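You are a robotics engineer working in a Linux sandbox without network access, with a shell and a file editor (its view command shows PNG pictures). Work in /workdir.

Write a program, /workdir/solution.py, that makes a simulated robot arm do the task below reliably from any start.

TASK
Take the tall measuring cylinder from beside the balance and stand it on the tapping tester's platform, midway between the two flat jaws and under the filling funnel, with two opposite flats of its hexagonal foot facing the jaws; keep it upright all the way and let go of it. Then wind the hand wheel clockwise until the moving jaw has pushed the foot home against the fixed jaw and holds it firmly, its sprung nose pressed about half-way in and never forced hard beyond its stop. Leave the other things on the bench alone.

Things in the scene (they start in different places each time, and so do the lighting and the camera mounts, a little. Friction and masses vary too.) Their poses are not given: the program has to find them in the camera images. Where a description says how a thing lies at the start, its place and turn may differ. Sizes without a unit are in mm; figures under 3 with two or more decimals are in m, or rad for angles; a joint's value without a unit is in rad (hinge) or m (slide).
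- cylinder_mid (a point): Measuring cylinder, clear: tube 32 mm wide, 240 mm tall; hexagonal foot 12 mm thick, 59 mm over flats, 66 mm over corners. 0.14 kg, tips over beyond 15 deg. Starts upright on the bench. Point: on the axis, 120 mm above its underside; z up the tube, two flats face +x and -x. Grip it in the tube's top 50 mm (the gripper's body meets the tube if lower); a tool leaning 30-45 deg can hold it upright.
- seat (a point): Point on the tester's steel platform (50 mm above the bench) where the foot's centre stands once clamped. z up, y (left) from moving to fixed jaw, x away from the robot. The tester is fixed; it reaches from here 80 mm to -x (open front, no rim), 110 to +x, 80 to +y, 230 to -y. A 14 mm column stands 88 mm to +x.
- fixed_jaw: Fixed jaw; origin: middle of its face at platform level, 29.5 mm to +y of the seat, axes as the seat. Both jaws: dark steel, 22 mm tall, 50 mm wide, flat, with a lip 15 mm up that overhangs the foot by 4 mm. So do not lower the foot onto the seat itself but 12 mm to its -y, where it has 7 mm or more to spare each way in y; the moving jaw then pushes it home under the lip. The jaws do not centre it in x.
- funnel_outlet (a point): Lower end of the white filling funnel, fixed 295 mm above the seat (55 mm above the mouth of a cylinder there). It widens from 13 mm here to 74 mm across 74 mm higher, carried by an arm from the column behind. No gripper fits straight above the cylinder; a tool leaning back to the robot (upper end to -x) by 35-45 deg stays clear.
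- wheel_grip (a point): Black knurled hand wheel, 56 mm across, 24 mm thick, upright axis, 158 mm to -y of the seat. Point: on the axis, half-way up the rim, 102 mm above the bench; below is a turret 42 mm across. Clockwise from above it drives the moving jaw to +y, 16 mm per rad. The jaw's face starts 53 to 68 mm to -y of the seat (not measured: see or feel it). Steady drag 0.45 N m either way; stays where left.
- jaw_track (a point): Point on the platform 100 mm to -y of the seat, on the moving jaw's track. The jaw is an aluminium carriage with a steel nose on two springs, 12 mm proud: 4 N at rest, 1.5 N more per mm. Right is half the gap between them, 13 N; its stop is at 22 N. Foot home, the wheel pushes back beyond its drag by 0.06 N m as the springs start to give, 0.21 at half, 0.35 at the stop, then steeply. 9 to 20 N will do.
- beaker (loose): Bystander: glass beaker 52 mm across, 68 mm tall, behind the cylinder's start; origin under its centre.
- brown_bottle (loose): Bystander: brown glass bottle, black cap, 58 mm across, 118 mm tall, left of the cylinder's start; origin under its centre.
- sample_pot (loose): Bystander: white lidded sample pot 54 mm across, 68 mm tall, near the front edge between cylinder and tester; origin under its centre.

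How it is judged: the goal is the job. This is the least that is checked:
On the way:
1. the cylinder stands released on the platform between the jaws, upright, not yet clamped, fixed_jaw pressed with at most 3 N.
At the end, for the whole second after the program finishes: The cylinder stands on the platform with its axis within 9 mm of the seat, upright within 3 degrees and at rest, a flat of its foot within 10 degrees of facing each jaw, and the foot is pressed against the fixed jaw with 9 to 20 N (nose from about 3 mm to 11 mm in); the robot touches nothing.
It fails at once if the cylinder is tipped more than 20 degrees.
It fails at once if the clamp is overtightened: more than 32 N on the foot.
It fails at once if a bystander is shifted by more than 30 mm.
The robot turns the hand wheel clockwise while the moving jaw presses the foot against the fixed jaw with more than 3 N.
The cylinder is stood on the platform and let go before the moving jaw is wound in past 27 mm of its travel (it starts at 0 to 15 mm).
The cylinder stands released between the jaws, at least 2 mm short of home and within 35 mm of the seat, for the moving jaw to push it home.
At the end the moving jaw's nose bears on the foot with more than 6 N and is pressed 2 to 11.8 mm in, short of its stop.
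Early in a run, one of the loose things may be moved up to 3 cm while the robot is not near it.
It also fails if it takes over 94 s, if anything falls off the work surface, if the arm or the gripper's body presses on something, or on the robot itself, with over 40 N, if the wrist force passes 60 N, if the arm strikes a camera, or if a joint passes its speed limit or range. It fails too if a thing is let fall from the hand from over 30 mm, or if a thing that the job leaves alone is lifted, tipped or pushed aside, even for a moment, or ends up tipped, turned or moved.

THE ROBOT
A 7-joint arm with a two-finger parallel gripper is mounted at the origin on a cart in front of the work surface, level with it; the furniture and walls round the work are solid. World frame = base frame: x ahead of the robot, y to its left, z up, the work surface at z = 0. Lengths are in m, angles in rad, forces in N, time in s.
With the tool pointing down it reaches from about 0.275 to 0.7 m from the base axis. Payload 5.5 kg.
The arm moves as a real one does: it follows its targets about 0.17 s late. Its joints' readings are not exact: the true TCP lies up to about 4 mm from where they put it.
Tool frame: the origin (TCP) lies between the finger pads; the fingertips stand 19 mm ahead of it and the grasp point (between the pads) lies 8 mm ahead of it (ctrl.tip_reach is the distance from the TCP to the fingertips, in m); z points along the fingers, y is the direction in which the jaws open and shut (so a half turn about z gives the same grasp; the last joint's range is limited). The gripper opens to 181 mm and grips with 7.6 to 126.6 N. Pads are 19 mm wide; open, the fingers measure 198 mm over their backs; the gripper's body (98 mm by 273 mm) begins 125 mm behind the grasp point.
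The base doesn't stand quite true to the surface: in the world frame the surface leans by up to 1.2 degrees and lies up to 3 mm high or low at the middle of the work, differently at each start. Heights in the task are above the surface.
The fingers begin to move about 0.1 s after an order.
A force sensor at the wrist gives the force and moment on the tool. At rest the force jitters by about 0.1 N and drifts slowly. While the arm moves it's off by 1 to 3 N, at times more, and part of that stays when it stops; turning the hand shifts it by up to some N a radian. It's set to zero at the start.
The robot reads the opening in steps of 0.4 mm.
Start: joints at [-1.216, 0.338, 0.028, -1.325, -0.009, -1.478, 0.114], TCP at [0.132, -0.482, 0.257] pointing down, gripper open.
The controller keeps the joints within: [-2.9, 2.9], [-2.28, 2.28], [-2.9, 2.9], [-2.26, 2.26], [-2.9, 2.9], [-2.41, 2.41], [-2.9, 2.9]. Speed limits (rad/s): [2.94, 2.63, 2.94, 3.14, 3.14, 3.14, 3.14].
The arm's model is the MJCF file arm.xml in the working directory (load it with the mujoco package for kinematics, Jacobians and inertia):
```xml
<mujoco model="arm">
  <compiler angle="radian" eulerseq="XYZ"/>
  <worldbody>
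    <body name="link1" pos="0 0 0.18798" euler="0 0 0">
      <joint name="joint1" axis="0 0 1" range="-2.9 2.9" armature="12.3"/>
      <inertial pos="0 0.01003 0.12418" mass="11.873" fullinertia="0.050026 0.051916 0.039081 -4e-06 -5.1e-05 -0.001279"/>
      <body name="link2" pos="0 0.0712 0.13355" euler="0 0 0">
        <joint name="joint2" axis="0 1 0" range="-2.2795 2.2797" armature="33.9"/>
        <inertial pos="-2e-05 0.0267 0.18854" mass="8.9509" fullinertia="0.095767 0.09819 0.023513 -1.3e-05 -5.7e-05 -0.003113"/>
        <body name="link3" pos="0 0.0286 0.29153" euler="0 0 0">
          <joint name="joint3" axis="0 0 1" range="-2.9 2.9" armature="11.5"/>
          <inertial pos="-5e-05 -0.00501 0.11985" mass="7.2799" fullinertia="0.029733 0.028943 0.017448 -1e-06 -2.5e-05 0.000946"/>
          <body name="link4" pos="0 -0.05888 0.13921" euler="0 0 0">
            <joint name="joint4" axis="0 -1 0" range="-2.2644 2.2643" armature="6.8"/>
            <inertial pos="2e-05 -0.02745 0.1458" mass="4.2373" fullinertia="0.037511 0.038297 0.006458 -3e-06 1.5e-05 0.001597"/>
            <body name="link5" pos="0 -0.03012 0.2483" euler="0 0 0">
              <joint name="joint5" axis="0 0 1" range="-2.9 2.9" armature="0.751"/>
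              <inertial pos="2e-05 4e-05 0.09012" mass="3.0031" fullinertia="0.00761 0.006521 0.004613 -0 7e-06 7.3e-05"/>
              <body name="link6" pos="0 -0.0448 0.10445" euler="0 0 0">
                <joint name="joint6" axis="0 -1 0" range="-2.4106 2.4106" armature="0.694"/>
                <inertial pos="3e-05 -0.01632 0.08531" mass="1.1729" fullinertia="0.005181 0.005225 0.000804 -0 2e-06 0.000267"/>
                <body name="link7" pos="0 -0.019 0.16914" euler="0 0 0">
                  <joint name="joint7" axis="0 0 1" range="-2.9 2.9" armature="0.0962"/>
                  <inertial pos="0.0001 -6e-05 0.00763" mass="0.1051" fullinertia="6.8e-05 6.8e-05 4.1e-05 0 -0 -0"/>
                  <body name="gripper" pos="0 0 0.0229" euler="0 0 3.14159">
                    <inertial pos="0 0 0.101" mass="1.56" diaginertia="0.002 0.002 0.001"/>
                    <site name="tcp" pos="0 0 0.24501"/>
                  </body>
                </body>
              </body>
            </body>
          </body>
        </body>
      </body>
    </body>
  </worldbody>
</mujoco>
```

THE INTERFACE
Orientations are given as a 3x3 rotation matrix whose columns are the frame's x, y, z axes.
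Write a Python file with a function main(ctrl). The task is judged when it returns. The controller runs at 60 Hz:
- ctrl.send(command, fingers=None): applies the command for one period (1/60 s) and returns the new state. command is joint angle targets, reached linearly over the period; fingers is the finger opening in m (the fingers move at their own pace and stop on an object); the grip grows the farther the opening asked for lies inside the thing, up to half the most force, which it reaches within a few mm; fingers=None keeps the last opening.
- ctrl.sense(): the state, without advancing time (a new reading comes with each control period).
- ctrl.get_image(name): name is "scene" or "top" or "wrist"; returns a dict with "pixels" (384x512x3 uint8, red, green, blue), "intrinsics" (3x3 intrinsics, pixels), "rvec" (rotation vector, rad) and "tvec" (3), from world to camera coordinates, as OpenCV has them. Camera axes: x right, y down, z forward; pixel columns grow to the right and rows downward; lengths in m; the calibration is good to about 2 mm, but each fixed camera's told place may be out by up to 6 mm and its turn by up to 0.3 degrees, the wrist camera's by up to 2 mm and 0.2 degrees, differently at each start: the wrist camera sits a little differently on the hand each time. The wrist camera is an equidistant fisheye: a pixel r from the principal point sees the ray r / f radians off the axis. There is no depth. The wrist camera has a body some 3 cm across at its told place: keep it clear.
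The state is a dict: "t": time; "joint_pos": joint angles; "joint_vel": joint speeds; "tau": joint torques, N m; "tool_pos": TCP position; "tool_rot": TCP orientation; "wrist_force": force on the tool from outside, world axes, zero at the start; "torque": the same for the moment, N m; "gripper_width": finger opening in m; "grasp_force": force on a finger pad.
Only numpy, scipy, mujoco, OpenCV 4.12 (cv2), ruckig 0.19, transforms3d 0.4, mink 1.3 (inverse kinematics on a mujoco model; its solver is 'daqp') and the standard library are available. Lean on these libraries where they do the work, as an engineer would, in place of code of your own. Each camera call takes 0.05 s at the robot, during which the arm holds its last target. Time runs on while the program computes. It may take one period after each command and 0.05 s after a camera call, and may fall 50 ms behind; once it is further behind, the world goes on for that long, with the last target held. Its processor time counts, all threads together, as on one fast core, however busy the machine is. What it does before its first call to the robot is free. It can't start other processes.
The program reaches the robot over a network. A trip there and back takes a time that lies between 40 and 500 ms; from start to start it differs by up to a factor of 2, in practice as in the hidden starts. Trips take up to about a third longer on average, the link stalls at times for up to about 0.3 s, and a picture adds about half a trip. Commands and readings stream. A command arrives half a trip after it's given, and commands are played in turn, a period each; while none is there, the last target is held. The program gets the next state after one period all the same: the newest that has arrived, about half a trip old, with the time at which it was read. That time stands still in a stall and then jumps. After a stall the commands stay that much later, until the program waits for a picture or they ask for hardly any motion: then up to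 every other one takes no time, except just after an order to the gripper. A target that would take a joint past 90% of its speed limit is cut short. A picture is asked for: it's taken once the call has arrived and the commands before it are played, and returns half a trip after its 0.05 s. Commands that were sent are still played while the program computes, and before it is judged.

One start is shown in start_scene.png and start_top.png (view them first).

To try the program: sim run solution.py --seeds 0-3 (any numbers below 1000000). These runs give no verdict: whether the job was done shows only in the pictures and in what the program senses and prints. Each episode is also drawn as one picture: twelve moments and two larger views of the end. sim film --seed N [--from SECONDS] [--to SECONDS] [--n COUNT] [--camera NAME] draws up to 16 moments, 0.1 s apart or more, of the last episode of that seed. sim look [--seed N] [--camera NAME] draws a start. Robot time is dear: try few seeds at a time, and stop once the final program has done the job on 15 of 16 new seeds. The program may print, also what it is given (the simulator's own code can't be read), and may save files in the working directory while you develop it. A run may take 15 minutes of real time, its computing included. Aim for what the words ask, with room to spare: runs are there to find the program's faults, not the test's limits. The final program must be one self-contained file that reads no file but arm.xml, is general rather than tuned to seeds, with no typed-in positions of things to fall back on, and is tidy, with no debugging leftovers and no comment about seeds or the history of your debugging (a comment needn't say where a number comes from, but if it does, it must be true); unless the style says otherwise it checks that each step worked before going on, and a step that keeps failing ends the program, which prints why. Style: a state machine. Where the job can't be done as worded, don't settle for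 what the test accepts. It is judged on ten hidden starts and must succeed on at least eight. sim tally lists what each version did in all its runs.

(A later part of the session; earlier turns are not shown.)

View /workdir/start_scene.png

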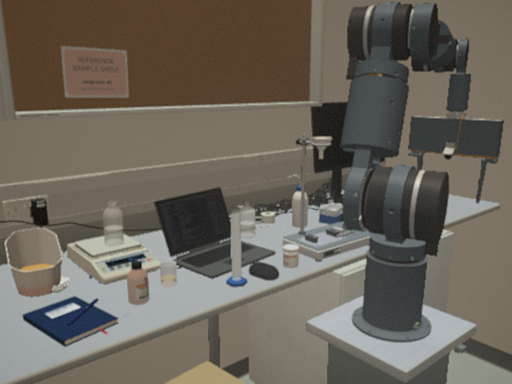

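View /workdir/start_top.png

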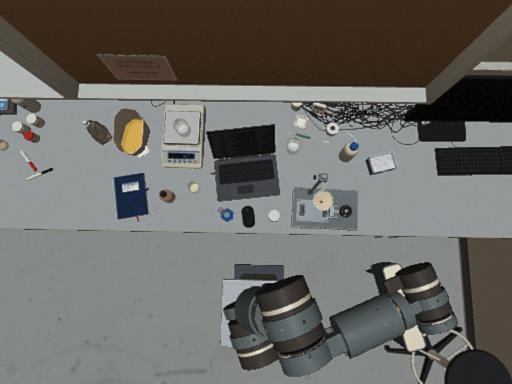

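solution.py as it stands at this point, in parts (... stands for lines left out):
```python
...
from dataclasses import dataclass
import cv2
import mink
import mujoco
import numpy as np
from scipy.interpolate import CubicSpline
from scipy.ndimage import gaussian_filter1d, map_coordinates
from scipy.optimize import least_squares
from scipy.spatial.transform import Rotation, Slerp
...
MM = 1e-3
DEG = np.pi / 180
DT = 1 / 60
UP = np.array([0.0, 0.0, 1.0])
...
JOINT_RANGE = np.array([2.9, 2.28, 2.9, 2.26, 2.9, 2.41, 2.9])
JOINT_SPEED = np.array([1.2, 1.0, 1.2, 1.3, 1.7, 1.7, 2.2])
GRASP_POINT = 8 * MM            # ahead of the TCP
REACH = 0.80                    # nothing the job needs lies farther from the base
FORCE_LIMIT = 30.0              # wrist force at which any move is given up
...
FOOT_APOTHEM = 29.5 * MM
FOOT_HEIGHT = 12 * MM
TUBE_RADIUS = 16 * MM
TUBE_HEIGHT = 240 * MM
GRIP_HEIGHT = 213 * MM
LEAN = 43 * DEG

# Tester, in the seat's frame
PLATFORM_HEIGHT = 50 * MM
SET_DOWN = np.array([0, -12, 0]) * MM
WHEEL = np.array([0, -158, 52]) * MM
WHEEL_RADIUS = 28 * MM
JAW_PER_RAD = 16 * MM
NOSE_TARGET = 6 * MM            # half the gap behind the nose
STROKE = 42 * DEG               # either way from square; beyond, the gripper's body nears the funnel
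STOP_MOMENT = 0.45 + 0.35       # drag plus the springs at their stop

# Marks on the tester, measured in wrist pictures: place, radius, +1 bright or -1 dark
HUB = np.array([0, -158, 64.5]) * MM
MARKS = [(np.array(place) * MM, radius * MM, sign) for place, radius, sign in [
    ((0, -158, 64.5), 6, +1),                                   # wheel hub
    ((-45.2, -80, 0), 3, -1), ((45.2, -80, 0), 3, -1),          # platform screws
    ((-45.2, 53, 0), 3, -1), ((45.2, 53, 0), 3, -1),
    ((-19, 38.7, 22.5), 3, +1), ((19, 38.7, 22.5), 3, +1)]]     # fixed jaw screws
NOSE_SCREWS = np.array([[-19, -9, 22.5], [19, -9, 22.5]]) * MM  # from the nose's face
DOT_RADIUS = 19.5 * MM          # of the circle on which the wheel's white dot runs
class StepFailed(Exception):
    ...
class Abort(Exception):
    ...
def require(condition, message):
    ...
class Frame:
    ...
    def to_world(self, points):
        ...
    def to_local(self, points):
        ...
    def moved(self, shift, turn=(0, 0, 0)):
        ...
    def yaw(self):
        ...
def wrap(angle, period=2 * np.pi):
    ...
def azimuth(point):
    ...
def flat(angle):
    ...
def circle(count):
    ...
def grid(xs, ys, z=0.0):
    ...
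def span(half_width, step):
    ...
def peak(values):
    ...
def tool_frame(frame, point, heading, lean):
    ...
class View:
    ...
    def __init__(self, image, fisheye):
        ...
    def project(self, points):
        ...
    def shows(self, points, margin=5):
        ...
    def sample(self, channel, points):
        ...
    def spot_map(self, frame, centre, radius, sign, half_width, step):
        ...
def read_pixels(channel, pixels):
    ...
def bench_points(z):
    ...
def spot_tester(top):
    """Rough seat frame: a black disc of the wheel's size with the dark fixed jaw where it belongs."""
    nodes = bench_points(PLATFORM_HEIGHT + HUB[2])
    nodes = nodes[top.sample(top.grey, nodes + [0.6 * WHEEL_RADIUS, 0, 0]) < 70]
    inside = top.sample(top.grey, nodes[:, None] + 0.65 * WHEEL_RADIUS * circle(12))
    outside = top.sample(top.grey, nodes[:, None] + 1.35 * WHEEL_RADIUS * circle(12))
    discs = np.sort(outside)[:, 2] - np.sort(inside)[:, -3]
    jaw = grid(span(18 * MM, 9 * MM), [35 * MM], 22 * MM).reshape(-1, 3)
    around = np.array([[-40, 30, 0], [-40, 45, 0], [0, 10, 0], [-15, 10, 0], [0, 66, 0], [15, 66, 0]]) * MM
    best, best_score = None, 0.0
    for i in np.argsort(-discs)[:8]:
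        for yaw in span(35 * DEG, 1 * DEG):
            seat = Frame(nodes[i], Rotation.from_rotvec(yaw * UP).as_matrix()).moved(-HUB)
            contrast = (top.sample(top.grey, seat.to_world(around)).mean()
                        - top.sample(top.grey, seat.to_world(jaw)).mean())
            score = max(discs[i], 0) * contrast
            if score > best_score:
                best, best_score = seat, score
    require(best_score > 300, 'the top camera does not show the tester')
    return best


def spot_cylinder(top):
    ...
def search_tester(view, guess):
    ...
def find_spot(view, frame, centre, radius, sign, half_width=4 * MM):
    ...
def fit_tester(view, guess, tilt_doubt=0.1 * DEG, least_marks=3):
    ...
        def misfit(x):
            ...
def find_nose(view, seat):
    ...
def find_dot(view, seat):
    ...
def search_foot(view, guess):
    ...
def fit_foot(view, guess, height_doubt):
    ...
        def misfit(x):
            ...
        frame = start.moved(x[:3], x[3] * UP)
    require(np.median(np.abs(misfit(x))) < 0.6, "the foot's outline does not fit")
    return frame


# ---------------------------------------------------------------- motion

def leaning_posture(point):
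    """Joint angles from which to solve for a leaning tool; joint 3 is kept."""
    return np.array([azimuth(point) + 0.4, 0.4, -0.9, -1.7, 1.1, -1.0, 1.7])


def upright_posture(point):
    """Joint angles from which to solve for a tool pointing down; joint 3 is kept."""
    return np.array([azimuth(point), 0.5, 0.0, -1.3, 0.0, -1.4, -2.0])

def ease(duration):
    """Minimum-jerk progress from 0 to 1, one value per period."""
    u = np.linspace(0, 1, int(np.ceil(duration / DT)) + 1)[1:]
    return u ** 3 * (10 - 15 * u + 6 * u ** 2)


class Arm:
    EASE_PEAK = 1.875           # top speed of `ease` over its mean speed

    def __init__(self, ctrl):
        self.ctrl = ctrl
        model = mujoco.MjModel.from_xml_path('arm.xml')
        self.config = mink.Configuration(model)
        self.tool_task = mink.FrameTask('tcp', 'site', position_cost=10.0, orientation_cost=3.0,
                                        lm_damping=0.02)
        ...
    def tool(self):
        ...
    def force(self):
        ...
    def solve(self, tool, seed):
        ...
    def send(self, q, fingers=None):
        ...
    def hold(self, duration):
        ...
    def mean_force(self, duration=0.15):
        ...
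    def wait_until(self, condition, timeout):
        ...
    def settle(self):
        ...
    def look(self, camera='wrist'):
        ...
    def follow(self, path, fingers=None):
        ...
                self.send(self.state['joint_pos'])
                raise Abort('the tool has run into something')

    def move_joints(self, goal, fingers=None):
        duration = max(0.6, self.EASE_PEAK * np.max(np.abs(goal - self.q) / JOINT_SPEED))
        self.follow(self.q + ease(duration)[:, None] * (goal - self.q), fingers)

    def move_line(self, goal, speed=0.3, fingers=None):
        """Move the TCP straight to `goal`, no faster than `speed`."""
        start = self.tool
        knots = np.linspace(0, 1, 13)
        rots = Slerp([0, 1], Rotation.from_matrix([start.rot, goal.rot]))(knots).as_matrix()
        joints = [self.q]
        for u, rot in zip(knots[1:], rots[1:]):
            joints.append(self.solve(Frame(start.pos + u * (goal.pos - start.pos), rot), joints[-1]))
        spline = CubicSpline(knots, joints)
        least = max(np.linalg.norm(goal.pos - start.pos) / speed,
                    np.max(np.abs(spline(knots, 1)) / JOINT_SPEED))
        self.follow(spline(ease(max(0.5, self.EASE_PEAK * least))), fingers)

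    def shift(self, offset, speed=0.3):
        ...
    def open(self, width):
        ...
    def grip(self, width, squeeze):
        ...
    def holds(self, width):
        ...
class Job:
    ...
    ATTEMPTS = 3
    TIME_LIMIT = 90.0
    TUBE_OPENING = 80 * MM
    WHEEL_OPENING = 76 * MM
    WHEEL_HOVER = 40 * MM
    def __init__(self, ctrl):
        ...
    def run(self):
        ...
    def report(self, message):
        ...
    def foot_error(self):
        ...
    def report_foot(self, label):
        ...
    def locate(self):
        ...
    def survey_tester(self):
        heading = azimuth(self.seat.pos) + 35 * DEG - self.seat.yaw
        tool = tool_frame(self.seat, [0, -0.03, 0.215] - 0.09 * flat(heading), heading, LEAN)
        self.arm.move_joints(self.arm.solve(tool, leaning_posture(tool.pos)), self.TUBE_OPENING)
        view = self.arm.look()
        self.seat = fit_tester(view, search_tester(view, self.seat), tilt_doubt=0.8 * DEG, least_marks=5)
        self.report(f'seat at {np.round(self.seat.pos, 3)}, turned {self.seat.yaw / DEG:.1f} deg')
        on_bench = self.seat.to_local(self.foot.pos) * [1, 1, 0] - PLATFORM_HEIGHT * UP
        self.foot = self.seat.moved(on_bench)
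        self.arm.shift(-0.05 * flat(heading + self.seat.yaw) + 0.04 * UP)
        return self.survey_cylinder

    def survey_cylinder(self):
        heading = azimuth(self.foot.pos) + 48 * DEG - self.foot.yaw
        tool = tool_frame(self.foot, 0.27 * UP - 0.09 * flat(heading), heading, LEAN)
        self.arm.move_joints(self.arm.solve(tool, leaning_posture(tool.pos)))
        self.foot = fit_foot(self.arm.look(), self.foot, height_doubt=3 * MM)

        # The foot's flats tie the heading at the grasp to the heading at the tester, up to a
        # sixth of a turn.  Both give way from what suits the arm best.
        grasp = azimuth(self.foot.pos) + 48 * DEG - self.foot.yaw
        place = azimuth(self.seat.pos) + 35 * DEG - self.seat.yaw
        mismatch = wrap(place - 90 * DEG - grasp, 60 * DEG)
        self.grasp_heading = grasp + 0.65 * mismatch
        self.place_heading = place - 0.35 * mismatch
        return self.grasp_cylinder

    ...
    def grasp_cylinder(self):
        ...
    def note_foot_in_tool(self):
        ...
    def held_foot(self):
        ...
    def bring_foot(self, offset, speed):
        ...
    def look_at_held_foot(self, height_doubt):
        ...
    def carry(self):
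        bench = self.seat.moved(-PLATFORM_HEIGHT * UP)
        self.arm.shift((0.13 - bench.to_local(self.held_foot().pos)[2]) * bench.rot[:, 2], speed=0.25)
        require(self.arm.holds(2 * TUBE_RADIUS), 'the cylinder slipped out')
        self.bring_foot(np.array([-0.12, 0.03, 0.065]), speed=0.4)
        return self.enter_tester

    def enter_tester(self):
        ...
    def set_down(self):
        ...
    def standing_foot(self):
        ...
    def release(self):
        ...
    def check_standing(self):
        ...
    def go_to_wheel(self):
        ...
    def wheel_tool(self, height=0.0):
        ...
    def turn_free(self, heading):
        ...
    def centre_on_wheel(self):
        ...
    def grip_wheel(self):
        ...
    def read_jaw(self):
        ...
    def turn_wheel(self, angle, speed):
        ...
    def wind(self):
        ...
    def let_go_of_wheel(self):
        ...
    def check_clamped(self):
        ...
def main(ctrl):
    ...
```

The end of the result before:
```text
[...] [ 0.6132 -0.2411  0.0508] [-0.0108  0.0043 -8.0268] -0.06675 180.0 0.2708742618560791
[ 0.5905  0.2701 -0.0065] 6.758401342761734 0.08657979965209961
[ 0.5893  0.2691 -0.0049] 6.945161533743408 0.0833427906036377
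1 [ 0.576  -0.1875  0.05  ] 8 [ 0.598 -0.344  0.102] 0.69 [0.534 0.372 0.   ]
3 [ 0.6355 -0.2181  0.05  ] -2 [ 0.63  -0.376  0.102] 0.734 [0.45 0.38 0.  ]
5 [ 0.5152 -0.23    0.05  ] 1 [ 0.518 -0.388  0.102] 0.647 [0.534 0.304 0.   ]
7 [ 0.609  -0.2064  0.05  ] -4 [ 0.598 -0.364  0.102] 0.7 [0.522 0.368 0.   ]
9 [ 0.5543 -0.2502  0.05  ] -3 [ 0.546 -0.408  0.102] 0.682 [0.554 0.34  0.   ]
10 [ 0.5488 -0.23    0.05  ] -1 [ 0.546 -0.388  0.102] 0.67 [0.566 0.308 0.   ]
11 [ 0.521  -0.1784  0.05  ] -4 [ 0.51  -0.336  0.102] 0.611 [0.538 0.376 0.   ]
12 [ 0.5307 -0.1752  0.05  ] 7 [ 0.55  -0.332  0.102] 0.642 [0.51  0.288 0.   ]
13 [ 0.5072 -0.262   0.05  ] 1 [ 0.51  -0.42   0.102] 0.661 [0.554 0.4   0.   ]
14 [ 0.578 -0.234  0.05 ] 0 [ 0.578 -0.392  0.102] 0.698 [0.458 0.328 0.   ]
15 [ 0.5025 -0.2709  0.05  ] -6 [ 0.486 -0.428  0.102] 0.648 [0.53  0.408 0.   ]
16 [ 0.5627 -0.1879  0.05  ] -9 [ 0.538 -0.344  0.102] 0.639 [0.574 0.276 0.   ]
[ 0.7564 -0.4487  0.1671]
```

```bash
cd /workdir; cat > dev/dry.py <<'E'
import sys,io,contextlib; sys.path.insert(0,'.')
import solution as S
from solution import *
np.set_printoptions(precision=3,suppress=True,linewidth=170)
m=mujoco.MjModel.from_xml_path('arm.xml'); d=mujoco.MjData(m)
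def boxd(P,c,h): return np.linalg.norm(np.maximum(np.abs(P-c)-h,0),axis=-1)
def segd(P,a,b):
    t=np.clip((P-a)@(b-a)/((b-a)@(b-a)),0,1); return np.linalg.norm(P-a-t[:,None]*(b-a),axis=1)
def cyl(x,y,z0,z1,r0,r1): return np.concatenate([circle(16)*(r0+(r1-r0)*u)+[x,y,z0+(z1-z0)*u] for u in np.linspace(0,1,12)])
worst={}
for seed in range(int(sys.argv[1])):
    g=np.random.default_rng(seed); B=Rotation.from_rotvec([*g.uniform(-.014,.014,2),0]).as_matrix()
    e=lambda a,b: g.choice([a,b,g.uniform(a,b)])
    while 1:
        seat=Frame(np.array([e(.48,.64),e(-.28,-.165),.05]),B@Rotation.from_rotvec([0,0,e(-.18,.18)]).as_matrix())
        if np.hypot(*seat.to_world(WHEEL)[:2])<.745: break
    foot=Frame(np.array([e(.43,.61),e(.25,.42),0]),B@Rotation.from_rotvec([0,0,g.uniform(0,1.05)]).as_matrix())
    class C:
        t=0;w=.18;q=np.array([-1.216,.338,.028,-1.325,-.009,-1.478,.114]);L=[];gf=0;ang=0;fz=0
        def sense(s): return dict(t=s.t,joint_pos=s.q,joint_vel=np.zeros(7),wrist_force=np.array([0,0,s.fz]),torque=np.zeros(3),gripper_width=s.w,grasp_force=s.gf,tool_pos=np.zeros(3))
        def send(s,q,f=None):
            if f is not None: s.w,s.gf=(f,0) if f>.06 else ((.032,50) if f<.04 else (.056,50))
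            if s.w==.056: s.ang-=q[6]-s.q[6]
            nm=[f for f in names() if f in states]; nm=nm[0] if nm else ''
            s.fz=5*(seat.to_local(j.held_foot().pos)[2]<0) if nm=='set_down' else 0
            s.L.append((q,nm,np.abs(q-s.q).max()*60)); s.q=q; s.t+=DT; return s.sense()
        def get_image(s,n): s.t+=.6
    def names():
        f=sys._getframe()
        while f:
            if f.f_back and f.f_back.f_code.co_name=='run': yield f.f_code.co_name
            f=f.f_back
    states=[k for k in Job.__dict__]
    c=C(); c.L=[]; j=Job(c); y0=e(-.068,-.053)
    class FV:
        def __init__(s,*a,**k): s.camera=j.arm.tool.moved([.077,0,-.225])
    S.View=FV; S.spot_tester=lambda v:seat; S.spot_cylinder=lambda v:foot.pos; S.search_tester=lambda v,g:seat; S.fit_tester=lambda *a,**k:seat
    S.fit_foot=lambda v,gs,*a,**k: foot if j.foot_in_tool is None else gs
    S.find_spot=lambda *a,**k:HUB; S.find_dot=lambda *a:c.ang; S.find_nose=lambda *a:min(y0-.016*c.ang,-.0295)
    buf=io.StringIO()
    with contextlib.redirect_stdout(buf): j.run()
    if 'failed' in buf.getvalue(): print(seed,seat.pos,seat.yaw,np.hypot(*seat.to_world(WHEEL)[:2]),foot.pos,[l for l in buf.getvalue().splitlines() if 'failed' in l][0])
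    O=seat.to_world(np.concatenate([cyl(0,0,.295,.369,.007,.04),cyl(.088,0,0,.40,.007,.007),cyl(.088,0,.35,.39,.02,.02)])); T=seat.to_world(cyl(0,-.012,0,.24,.016,.016)); T0=foot.to_world(cyl(0,0,0,.24,.016,.016))
    def upd(k,v):
        if v<worst.get(k,(9,))[0]: worst[k]=(round(float(v),3),seed)
    upd('time',-c.t); upd('speed',-max(l[2] for l in c.L))
    for q,nm,_ in c.L[::5]:
        d.qpos[:]=q; mujoco.mj_kinematics(m,d); F=Frame(d.site_xpos[0].copy(),d.site_xmat[0].reshape(3,3).copy()); X=d.xpos
        def cl(P,fing=True):
            L=F.to_local(P)
            return min(boxd(L,[0,0,-.17],[.049,.1365,.053]).min(),np.linalg.norm(L-[.077,-.0126,-.225],axis=1).min()-.02,boxd(L,[0,0,-.05],[.015,.06,.069]).min() if fing else 9,segd(P,X[6],X[8]).min()-.05,segd(P,X[4],X[6]).min()-.08)
        upd(nm+' funnel',cl(O))
        if nm in('survey_tester','survey_cylinder'): upd(nm+' tube',cl(T0))
        if 'wheel' in nm or nm=='wind': upd(nm+' tube',cl(T))
        corners=F.to_world(np.array([[x,y,z] for x in(-.049,.077) for y in(-.136,0,.136) for z in(-.117,-.23)]))
        upd('self',min(segd(corners,np.zeros(3),X[2]*[0,0,1]).min()-.1,segd(corners,X[2],X[4]).min()-.09)); upd('limit',(JOINT_RANGE-np.abs(q)).min()); upd('elbowz',X[4][2]); upd(nm+' tcpz',F.pos[2])
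print(worst)
E
python dev/dry.py 60
```

```text
1 [ 0.503 -0.244  0.05 ] -0.1800120480521889 0.6210662789402618 [0.504 0.25  0.   ]  10.3 s  carry failed: the tool cannot reach [ 0.407 -0.13   0.338]
2 [ 0.48 -0.28  0.05] 0.1800165034319762 0.6688515985773794 [0.457 0.42  0.   ]  10.9 s  carry failed: the tool cannot reach [0.395 0.009 0.338]
5 [ 0.48  -0.165  0.05 ] 0.14319935792494234 0.5971283048046582 [0.501 0.42  0.   ]  10.6 s  carry failed: the tool cannot reach [0.405 0.025 0.341]
6 [ 0.64  -0.165  0.05 ] 0.1799994010401771 0.7409617572931154 [0.489 0.42  0.   ]  27.8 s  centre_on_wheel failed: the tool cannot reach [ 0.668 -0.321  0.152]
8 [ 0.64  -0.165  0.05 ] 0.17998339377404093 0.7416762623232972 [0.43 0.25 0.  ]  26.5 s  centre_on_wheel failed: the tool cannot reach [ 0.65  -0.33   0.167]
11 [ 0.576 -0.28   0.05 ] 0.17999057295038162 0.7447061488999779 [0.43  0.411 0.   ]  28.9 s  centre_on_wheel failed: the tool cannot reach [ 0.594 -0.44   0.161]
12 [ 0.48 -0.28  0.05] -0.09705316828445452 0.6383014505109573 [0.451 0.25  0.   ]  10.4 s  carry failed: the tool cannot reach [ 0.384 -0.124  0.338]
13 [ 0.48  -0.167  0.05 ] 0.18004708010625625 0.6028533668805732 [0.609 0.255 0.   ]  10.2 s  carry failed: the tool cannot reach [ 0.399 -0.105  0.338]
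20 [ 0.48  -0.165  0.05 ] -0.1799936298947936 0.553599948208599 [0.43  0.368 0.   ]  10.6 s  carry failed: the tool cannot reach [0.395 0.12  0.34 ]
22 [ 0.48  -0.165  0.05 ] -0.17999026504215698 0.5533621447343697 [0.581 0.25  0.   ]  10.2 s  carry failed: the tool cannot reach [ 0.431 -0.002  0.338]
24 [ 0.48  -0.165  0.05 ] 0.18000453625821772 0.6006170390551157 [0.446 0.42  0.   ]  10.7 s  carry failed: the tool cannot reach [0.406 0.172 0.341]
31 [ 0.48  -0.165  0.05 ] -0.18006562897930714 0.5536637523826327 [0.43 0.42 0.  ]  10.9 s  carry failed: the tool cannot reach [0.391 0.14  0.344]
34 [ 0.48  -0.165  0.05 ] -0.18006030033693765 0.5538588566957905 [0.592 0.42  0.   ]  10.8 s  carry failed: the tool cannot reach [0.441 0.058 0.336]
37 [ 0.491 -0.243  0.05 ] -0.017952518101994466 0.6323298364033068 [0.442 0.42  0.   ]  10.9 s  carry failed: the tool cannot reach [0.399 0.04  0.342]
39 [ 0.48 -0.28  0.05] 0.10486327905586344 0.6615841047544848 [0.43 0.42 0.  ]  10.9 s  carry failed: the tool cannot reach [0.404 0.184 0.344]
41 [ 0.48  -0.182  0.05 ] -0.054027912605342475 0.5820333264983977 [0.61 0.42 0.  ]  10.5 s  carry failed: the tool cannot reach [ 0.422 -0.019  0.34 ]
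43 [ 0.48  -0.212  0.05 ] -0.09913996120056257 0.593184953007599 [0.477 0.42  0.   ]  10.8 s  carry failed: the tool cannot reach [0.404 0.065 0.34 ]
44 [ 0.48  -0.261  0.05 ] -0.17996070878189077 0.6139744015297752 [0.43  0.365 0.   ]  10.8 s  carry failed: the tool cannot reach [0.393 0.072 0.337]
46 [ 0.48  -0.165  0.05 ] -0.14948421958671906 0.5580234188060357 [0.61 0.42 0.  ]  10.9 s  carry failed: the tool cannot reach [0.439 0.048 0.341]
47 [ 0.48 -0.28  0.05] -0.06450618793980496 0.6425946903938866 [0.43 0.42 0.  ]  11.0 s  carry failed: the tool cannot reach [0.401 0.133 0.346]
48 [ 0.48  -0.205  0.05 ] 0.1799958167117339 0.623117064001166 [0.61  0.381 0.   ]  10.4 s  carry failed: the tool cannot reach [ 0.418 -0.062  0.337]
49 [ 0.64  -0.165  0.05 ] 0.17999461105490253 0.741179672841338 [0.609 0.25  0.   ]  27.2 s  centre_on_wheel failed: the tool cannot reach [ 0.669 -0.32   0.153]
50 [ 0.48  -0.253  0.05 ] 0.05293038330013313 0.6386253637605792 [0.43 0.42 0.  ]  10.9 s  carry failed: the tool cannot reach [0.395 0.084 0.345]
54 [ 0.493 -0.165  0.05 ] -0.17999659693900746 0.5640666906363003 [0.453 0.407 0.   ]  10.6 s  carry failed: the tool cannot reach [0.413 0.14  0.339]
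58 [ 0.48  -0.219  0.05 ] 0.012318648924415681 0.6124194833751778 [0.479 0.322 0.   ]  10.7 s  carry failed: the tool cannot reach [0.429 0.101 0.341]
59 [ 0.499 -0.165  0.05 ] -0.12229206261053704 0.5778957809796526 [0.43  0.268 0.   ]  10.3 s  carry failed: the tool cannot reach [0.401 0.03  0.341]
{'time': (-53.583, 40), 'speed': (-2.199, 0), 'locate funnel': (0.214, 51), 'self': (0.109, 22), 'limit': (0.079, 4), 'elbowz': (0.482, 38), 'locate tcpz': (0.258, 59), 'survey_tester funnel': (0.098, 0), 'survey_tester tube': (0.381, 8), 'survey_tester tcpz': (0.214, 56), 'survey_cylinder funnel': (-0.013, 13), 'survey_cylinder tube': (0.06, 34), 'survey_cylinder tcpz': (0.268, 34), 'grasp_cylinder funnel': (0.065, 49), 'grasp_cylinder tcpz': (0.219, 59), 'carry funnel': (0.0, 23), 'carry tcpz': (0.219, 56), 'enter_tester funnel': (0.042, 18), 'enter_tester tcpz': (0.277, 9), 'set_down funnel': (0.017, 32), 'set_down tcpz': (0.269, 57), 'release funnel': (0.02, 32), 'release tcpz': (0.269, 57), 'check_standing funnel': (0.079, 32), 'check_standing tcpz': (0.287, 56), 'go_to_wheel funnel': (0.034, 11), 'go_to_wheel tube': (0.045, 32), 'go_to_wheel tcpz': (0.213, 10), 'centre_on_wheel funnel': (0.029, 56), 'centre_on_wheel tube': (0.044, 57), 'centre_on_wheel tcpz': (0.11, 4), 'grip_wheel funnel': (0.029, 56), 'grip_wheel tube': (0.044, 57), 'grip_wheel tcpz': (0.11, 4), 'wind funnel': (0.029, 56), 'wind tube': (0.044, 57), 'wind tcpz': (0.11, 4), 'let_go_of_wheel funnel': (0.034, 56), 'let_go_of_wheel tube': (0.044, 29), 'let_go_of_wheel tcpz': (0.11, 4), 'check_clamped funnel': (0.036, 57), 'check_clamped tcpz': (0.15, 4)}
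```

```bash
cd /workdir; for s in $(seq 13 60); do sim look --seed $s --camera top; done >/dev/null; cat > dev/t3.py <<'E'
import sys,pickle,glob; sys.path.insert(0,'.')
from solution import *
np.set_printoptions(precision=3,suppress=True,linewidth=150)
o,_=pickle.load(open('dev/c1.pkl','rb')); ref=cv2.cvtColor(o[0][1]['pixels'],cv2.COLOR_RGB2GRAY)
sift=cv2.SIFT_create(contrastThreshold=.02); mask=np.zeros_like(ref); mask[95:235]=255; k0,d0=sift.detectAndCompute(ref,mask); out=[];T=[]
for i in [1,3,5,7]+list(range(9,65)):
    a=cv2.imread(f'pics/look_{i}.png')[...,::-1].copy(); k,d=sift.detectAndCompute(cv2.cvtColor(a,cv2.COLOR_RGB2GRAY),mask)
    mm=cv2.BFMatcher(crossCheck=True).match(d,d0); H,_=cv2.estimateAffinePartial2D(np.float32([k[m.queryIdx].pt for m in mm]),np.float32([k0[m.trainIdx].pt for m in mm]),ransacReprojThreshold=1.5)
    im=dict(o[0][1]); im['pixels']=cv2.warpAffine(a,H,(512,384),flags=cv2.INTER_CUBIC); top=View(im,False)
    s=spot_tester(top); w=s.to_world(WHEEL); c=spot_cylinder(top); out.append([*s.pos[:2],s.yaw/DEG,np.hypot(*w[:2]),*c[:2]])
    b=im['pixels'][...,::-1].copy()
    for P in (s.to_world(HUB),s.to_world([0,.035,.02]),c): cv2.circle(b,tuple(int(round(x)) for x in top.project(P)),1,(0,0,255),-1)
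    T.append(b[135:235,150:380])
out=np.array(out); print(out.min(0),out.max(0),np.sort(out[:,3]))
cv2.imwrite('z.png',cv2.resize(cv2.vconcat([cv2.hconcat(T[i:i+6]) for i in range(0,60,6)]),None,fx=1.4,fy=1.4))
E
python dev/t3.py
```

View /workdir/z.png

```text
[  0.455  -0.335 -32.      0.591   0.426   0.096] [ 0.678 -0.202  9.     0.718  0.61   0.412] [0.591 0.611 0.623 0.627 0.637 0.638 0.638 0.639 0.641 0.642 0.643 0.644 0.646 0.651 0.651 0.651 0.651 0.656 0.657 0.66  0.661 0.662 0.663 0.664
 0.667 0.668 0.669 0.67  0.672 0.674 0.678 0.678 0.679 0.682 0.684 0.685 0.685 0.686 0.687 0.687 0.692 0.695 0.695 0.696 0.696 0.698 0.698 0.7
 0.701 0.702 0.705 0.71  0.71  0.711 0.714 0.714 0.714 0.715 0.717 0.718]
```

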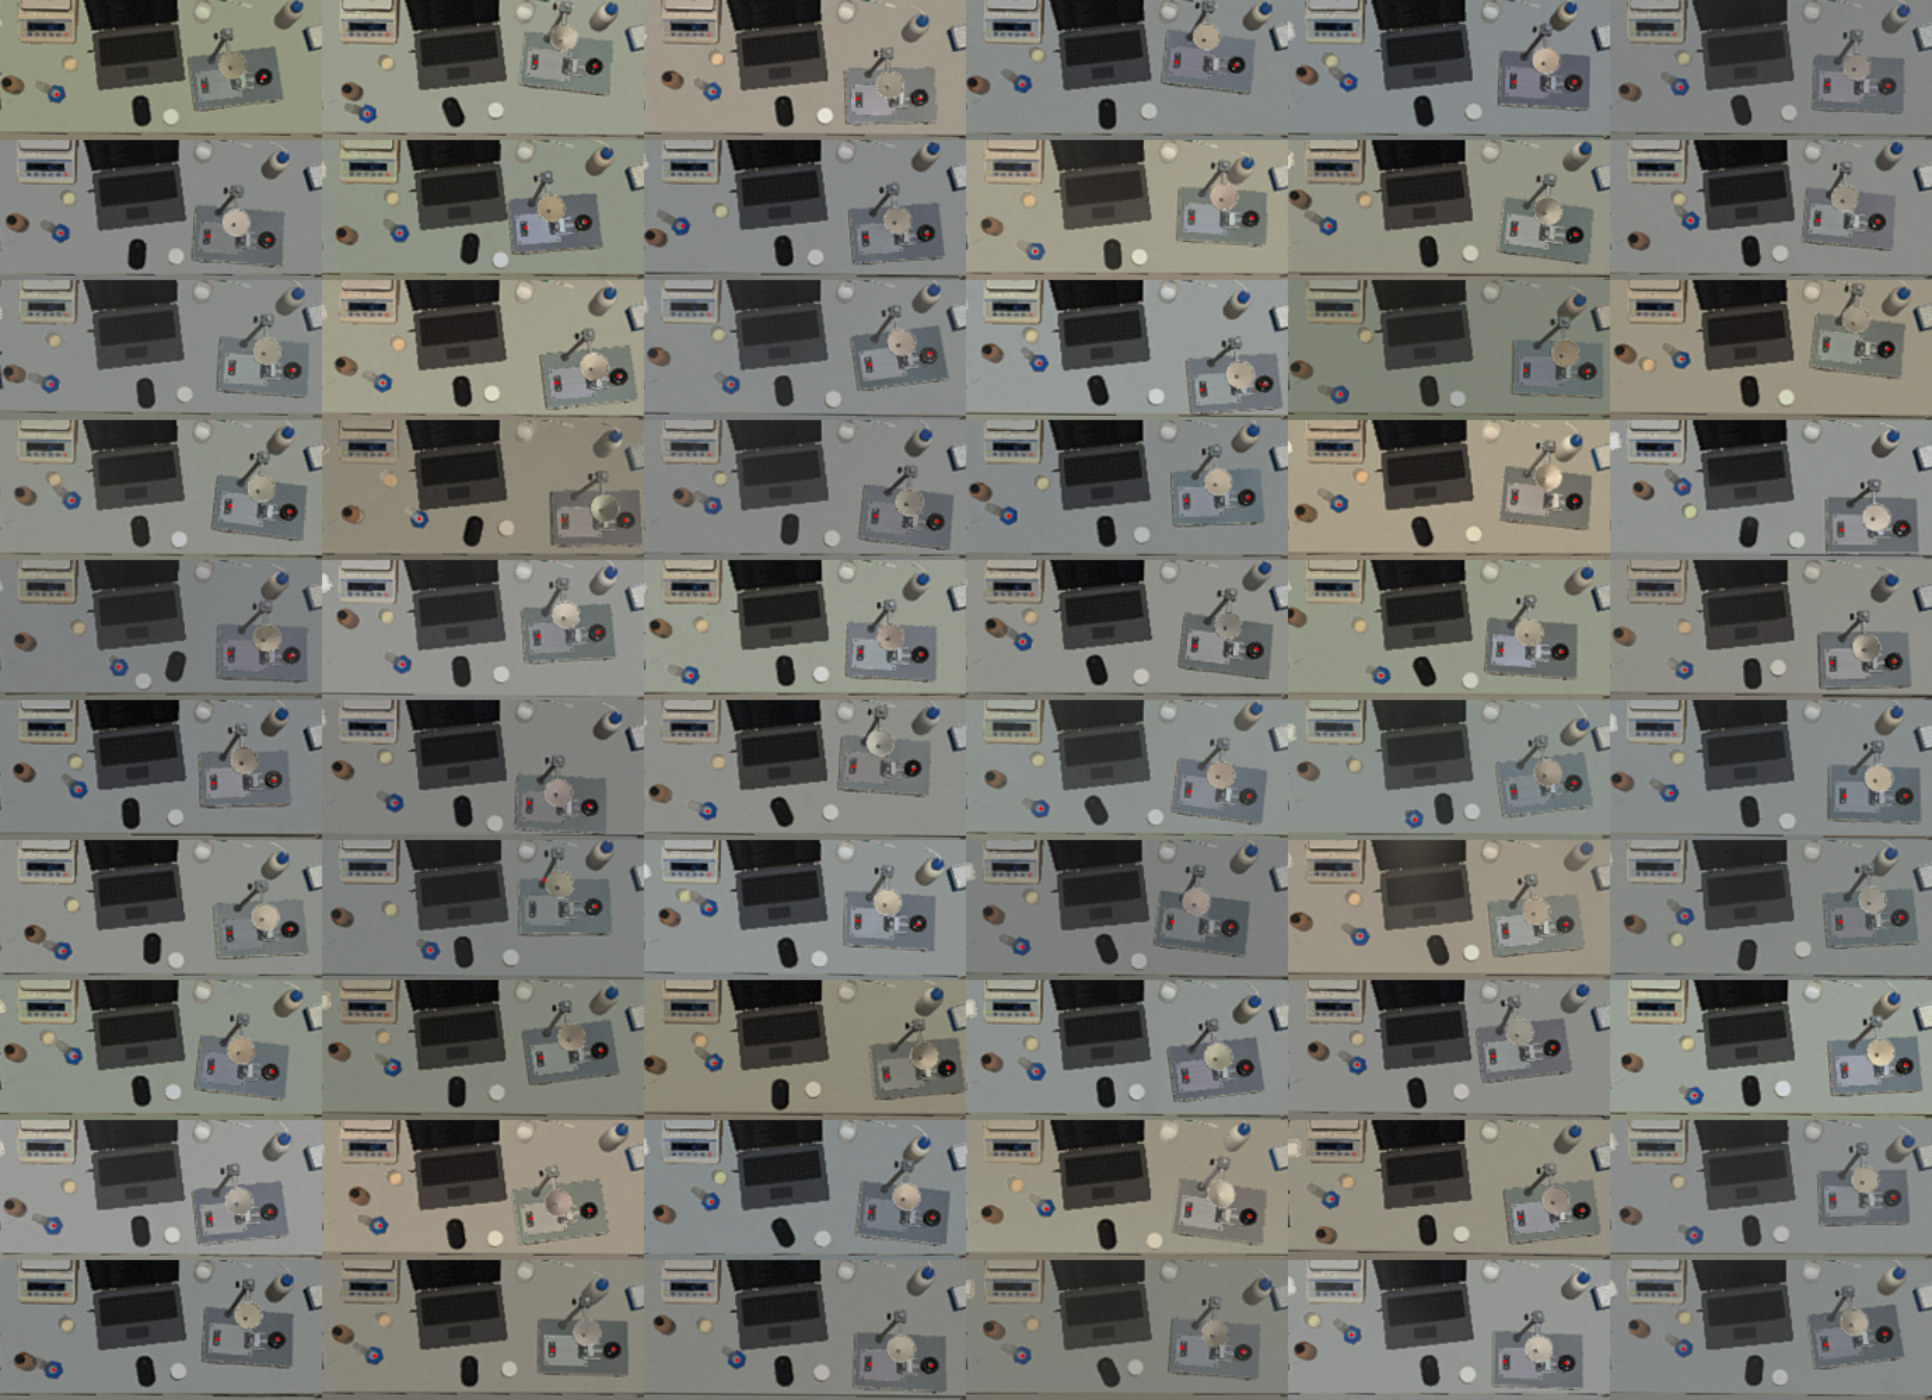

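```bash
cd /workdir; python - <<'E'
s=open('solution.py').read()
def rep(a,b):
    global s
    assert s.count(a)==1,a
    s=s.replace(a,b)
a=s.index("    jaw = grid(span(18"); b=s.index("    require(best_score > 300")
s=s[:a]+'''    # Dark parts, each with points round it that are lighter: the fixed jaw and the column's foot
    parts = [(grid(span(18 * MM, 9 * MM), [35 * MM], 22 * MM).reshape(-1, 3),
              np.array([[-40, 30, 0], [-40, 45, 0], [0, 10, 0], [-15, 10, 0], [0, 66, 0], [15, 66, 0]]) * MM),
             (COLUMN + 5 * MM * circle(4), COLUMN + 24 * MM * flat(np.array([90, 135, 180, 225]) * DEG))]
    best, best_score = None, 0.0
    for i in np.argsort(-discs)[:8]:
        for yaw in span(35 * DEG, 1 * DEG):
            seat = Frame(nodes[i], Rotation.from_rotvec(yaw * UP).as_matrix()).moved(-HUB)
            contrast = min(top.sample(top.grey, seat.to_world(light)).mean()
                           - top.sample(top.grey, seat.to_world(dark)).mean() for dark, light in parts)
            score = max(discs[i], 0) * contrast
            if score > best_score:
                best, best_score = seat, score
'''+s[b:]
rep("WHEEL_RADIUS = 28","COLUMN = np.array([88, 0, 0]) * MM\nWHEEL_RADIUS = 28")
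rep("the dark fixed jaw where it belongs.","the fixed jaw and column beside it.")
rep('''def leaning_posture(point):
    """Joint angles from which to solve for a leaning tool; joint 3 is kept."""
    return np.array([azimuth(point) + 0.4, 0.4, -0.9, -1.7, 1.1, -1.0, 1.7])
''','''def easy_heading(point):
    """The heading at which a leaning tool at `point` keeps the wrist well out from the base
    and the last joint well inside its range."""
    distance, wrist_back, wrist_out = np.hypot(*point[:2]), 0.30, 0.37
    cosine = (distance ** 2 + wrist_back ** 2 - wrist_out ** 2) / (2 * distance * wrist_back)
    return azimuth(point) + np.arccos(np.clip(cosine, 0, np.cos(38 * DEG)))


def leaning_posture(point):
    """Joint angles from which to solve for a leaning tool; joint 3 is kept."""
    return np.array([azimuth(point) + 0.3, 0.4, -0.75, -1.7, 1.1, -1.0, 1.7])
''')
rep('''        start = self.tool
        knots = np.linspace(0, 1, 13)
        rots = Slerp([0, 1], Rotation.from_matrix([start.rot, goal.rot]))(knots).as_matrix()
        joints = [self.q]
        for u, rot in zip(knots[1:], rots[1:]):
            joints.append(self.solve(Frame(start.pos + u * (goal.pos - start.pos), rot), joints[-1]))
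        spline = CubicSpline(knots, joints)
        least = max(np.linalg.norm(goal.pos - start.pos) / speed,
                    np.max(np.abs(spline(knots, 1)) / JOINT_SPEED))
        self.follow(spline(ease(max(0.5, self.EASE_PEAK * least))), fingers)
''','''        self.move_through(np.linspace(self.tool.pos, goal.pos, self.KNOTS), goal.rot, speed)

    def move_arc(self, goal, speed):
        """Move the TCP round the base to `goal`, no faster than `speed`."""
        ends = [(azimuth(p), np.hypot(*p[:2]), p[2]) for p in (self.tool.pos, goal.pos)]
        angle, distance, height = np.linspace(*ends, self.KNOTS).T
        self.move_through(distance[:, None] * flat(angle) + height[:, None] * UP, goal.rot, speed)

    def move_through(self, points, end_rot, speed):
        knots = np.linspace(0, 1, len(points))
        rots = Slerp([0, 1], Rotation.from_matrix([self.tool.rot, end_rot]))(knots).as_matrix()
        joints = [self.q]
        for point, rot in zip(points[1:], rots[1:]):
            joints.append(self.solve(Frame(point, rot), joints[-1]))
        spline = CubicSpline(knots, joints)
        length = np.linalg.norm(np.diff(points, axis=0), axis=1).sum()
        least = max(length / speed, np.max(np.abs(spline(knots, 1)) / JOINT_SPEED))
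        self.follow(spline(ease(max(0.5, self.EASE_PEAK * least))))
''')
rep("def move_line(self, goal, speed=0.3, fingers=None):","def move_line(self, goal, speed=0.3):")
rep("over its mean speed\n","over its mean speed\n    KNOTS = 13                  # poses solved along a path\n")
rep("heading = azimuth(self.seat.pos) + 35 * DEG - self.seat.yaw\n        tool","heading = easy_heading(self.seat.pos) - self.seat.yaw\n        tool")
rep("        self.arm.shift(-0.05 * flat(heading + self.seat.yaw) + 0.04 * UP)\n","""        self.arm.move_line(self.clear_of_funnel(heading))
""")
rep('''    def survey_cylinder(self):
        heading = azimuth(self.foot.pos) + 48 * DEG - self.foot.yaw
        tool = tool_frame(self.foot, 0.27 * UP - 0.09 * flat(heading), heading, LEAN)
        self.arm.move_joints(self.arm.solve(tool, leaning_posture(tool.pos)))
''','''    def clear_of_funnel(self, heading):
        """A pose before the tester from which the hand, or a held cylinder, passes over the bench."""
        return tool_frame(self.seat, [-0.11, 0.0, 0.09 + GRIP_HEIGHT], heading, LEAN)

    def survey_cylinder(self):
        heading = easy_heading(self.foot.pos) - self.foot.yaw
        self.arm.move_arc(tool_frame(self.foot, 0.30 * UP - 0.06 * flat(heading), heading, LEAN), speed=0.5)
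''')
rep("grasp = azimuth(self.foot.pos) + 48 * DEG - self.foot.yaw","grasp = easy_heading(self.foot.pos) - self.foot.yaw")
rep("place = azimuth(self.seat.pos) + 35 * DEG - self.seat.yaw","place = easy_heading(self.seat.pos) - self.seat.yaw")
rep("grasp + 0.65 * mismatch","grasp + mismatch / 2"); rep("place - 0.35 * mismatch","place - mismatch / 2")
rep("(0.13 - bench","(0.14 - bench")
rep("self.bring_foot(np.array([-0.12, 0.03, 0.065]), speed=0.4)","self.arm.move_arc(self.clear_of_funnel(self.place_heading), speed=0.4)")
open('solution.py','w').write(s)
E
sed -i 's/e(.48,.64),e(-.28,-.165)/e(.45,.64),e(-.34,-.19)/; s/<.745/<.725/; s/    foot=Frame(np.array(\[e(.43,.61),e(.25,.42),0\])/    fx=e(.42,.62); foot=Frame(np.array([fx,e(.08 if fx<.5 else .22,.43),0])/' dev/dry.py
python dev/t3.py | head -1; python dev/dry.py 100
```

```text
[  0.458  -0.334 -27.      0.596   0.426   0.096] [ 0.617 -0.202  8.     0.718  0.61   0.412] [0.596 0.611 0.622 0.627 0.63  0.634 0.637 0.637 0.639 0.641 0.643 0.644 0.645 0.646 0.647 0.651 0.651 0.655 0.656 0.657 0.661 0.662 0.666 0.668
{'time': (-55.483, 1), 'speed': (-2.2, 62), 'locate funnel': (0.162, 72), 'self': (0.079, 70), 'limit': (0.079, 4), 'elbowz': (0.527, 84), 'locate tcpz': (0.258, 99), 'survey_tester funnel': (0.054, 93), 'survey_tester tube': (0.205, 68), 'survey_tester tcpz': (0.22, 80), 'survey_cylinder funnel': (0.0, 0), 'survey_cylinder tube': (0.055, 34), 'survey_cylinder tcpz': (0.297, 65), 'grasp_cylinder funnel': (0.0, 57), 'grasp_cylinder tcpz': (0.219, 99), 'carry funnel': (0.0, 0), 'carry tcpz': (0.219, 97), 'enter_tester funnel': (0.035, 57), 'enter_tester tcpz': (0.277, 0), 'set_down funnel': (0.014, 32), 'set_down tcpz': (0.269, 99), 'release funnel': (0.017, 32), 'release tcpz': (0.269, 99), 'check_standing funnel': (0.077, 2), 'check_standing tcpz': (0.287, 31), 'go_to_wheel funnel': (0.028, 2), 'go_to_wheel tube': (0.034, 32), 'go_to_wheel tcpz': (0.218, 80), 'centre_on_wheel funnel': (0.029, 96), 'centre_on_wheel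 tube': (0.044, 99), 'centre_on_wheel tcpz': (0.11, 98), 'grip_wheel funnel': (0.029, 96), 'grip_wheel tube': (0.044, 99), 'grip_wheel tcpz': (0.11, 98), 'wind funnel': (0.029, 96), 'wind tube': (0.044, 99), 'wind tcpz': (0.11, 98), 'let_go_of_wheel funnel': (0.034, 98), 'let_go_of_wheel tube': (0.044, 89), 'let_go_of_wheel tcpz': (0.11, 93), 'check_clamped funnel': (0.036, 99), 'check_clamped tcpz': (0.15, 98)}
```

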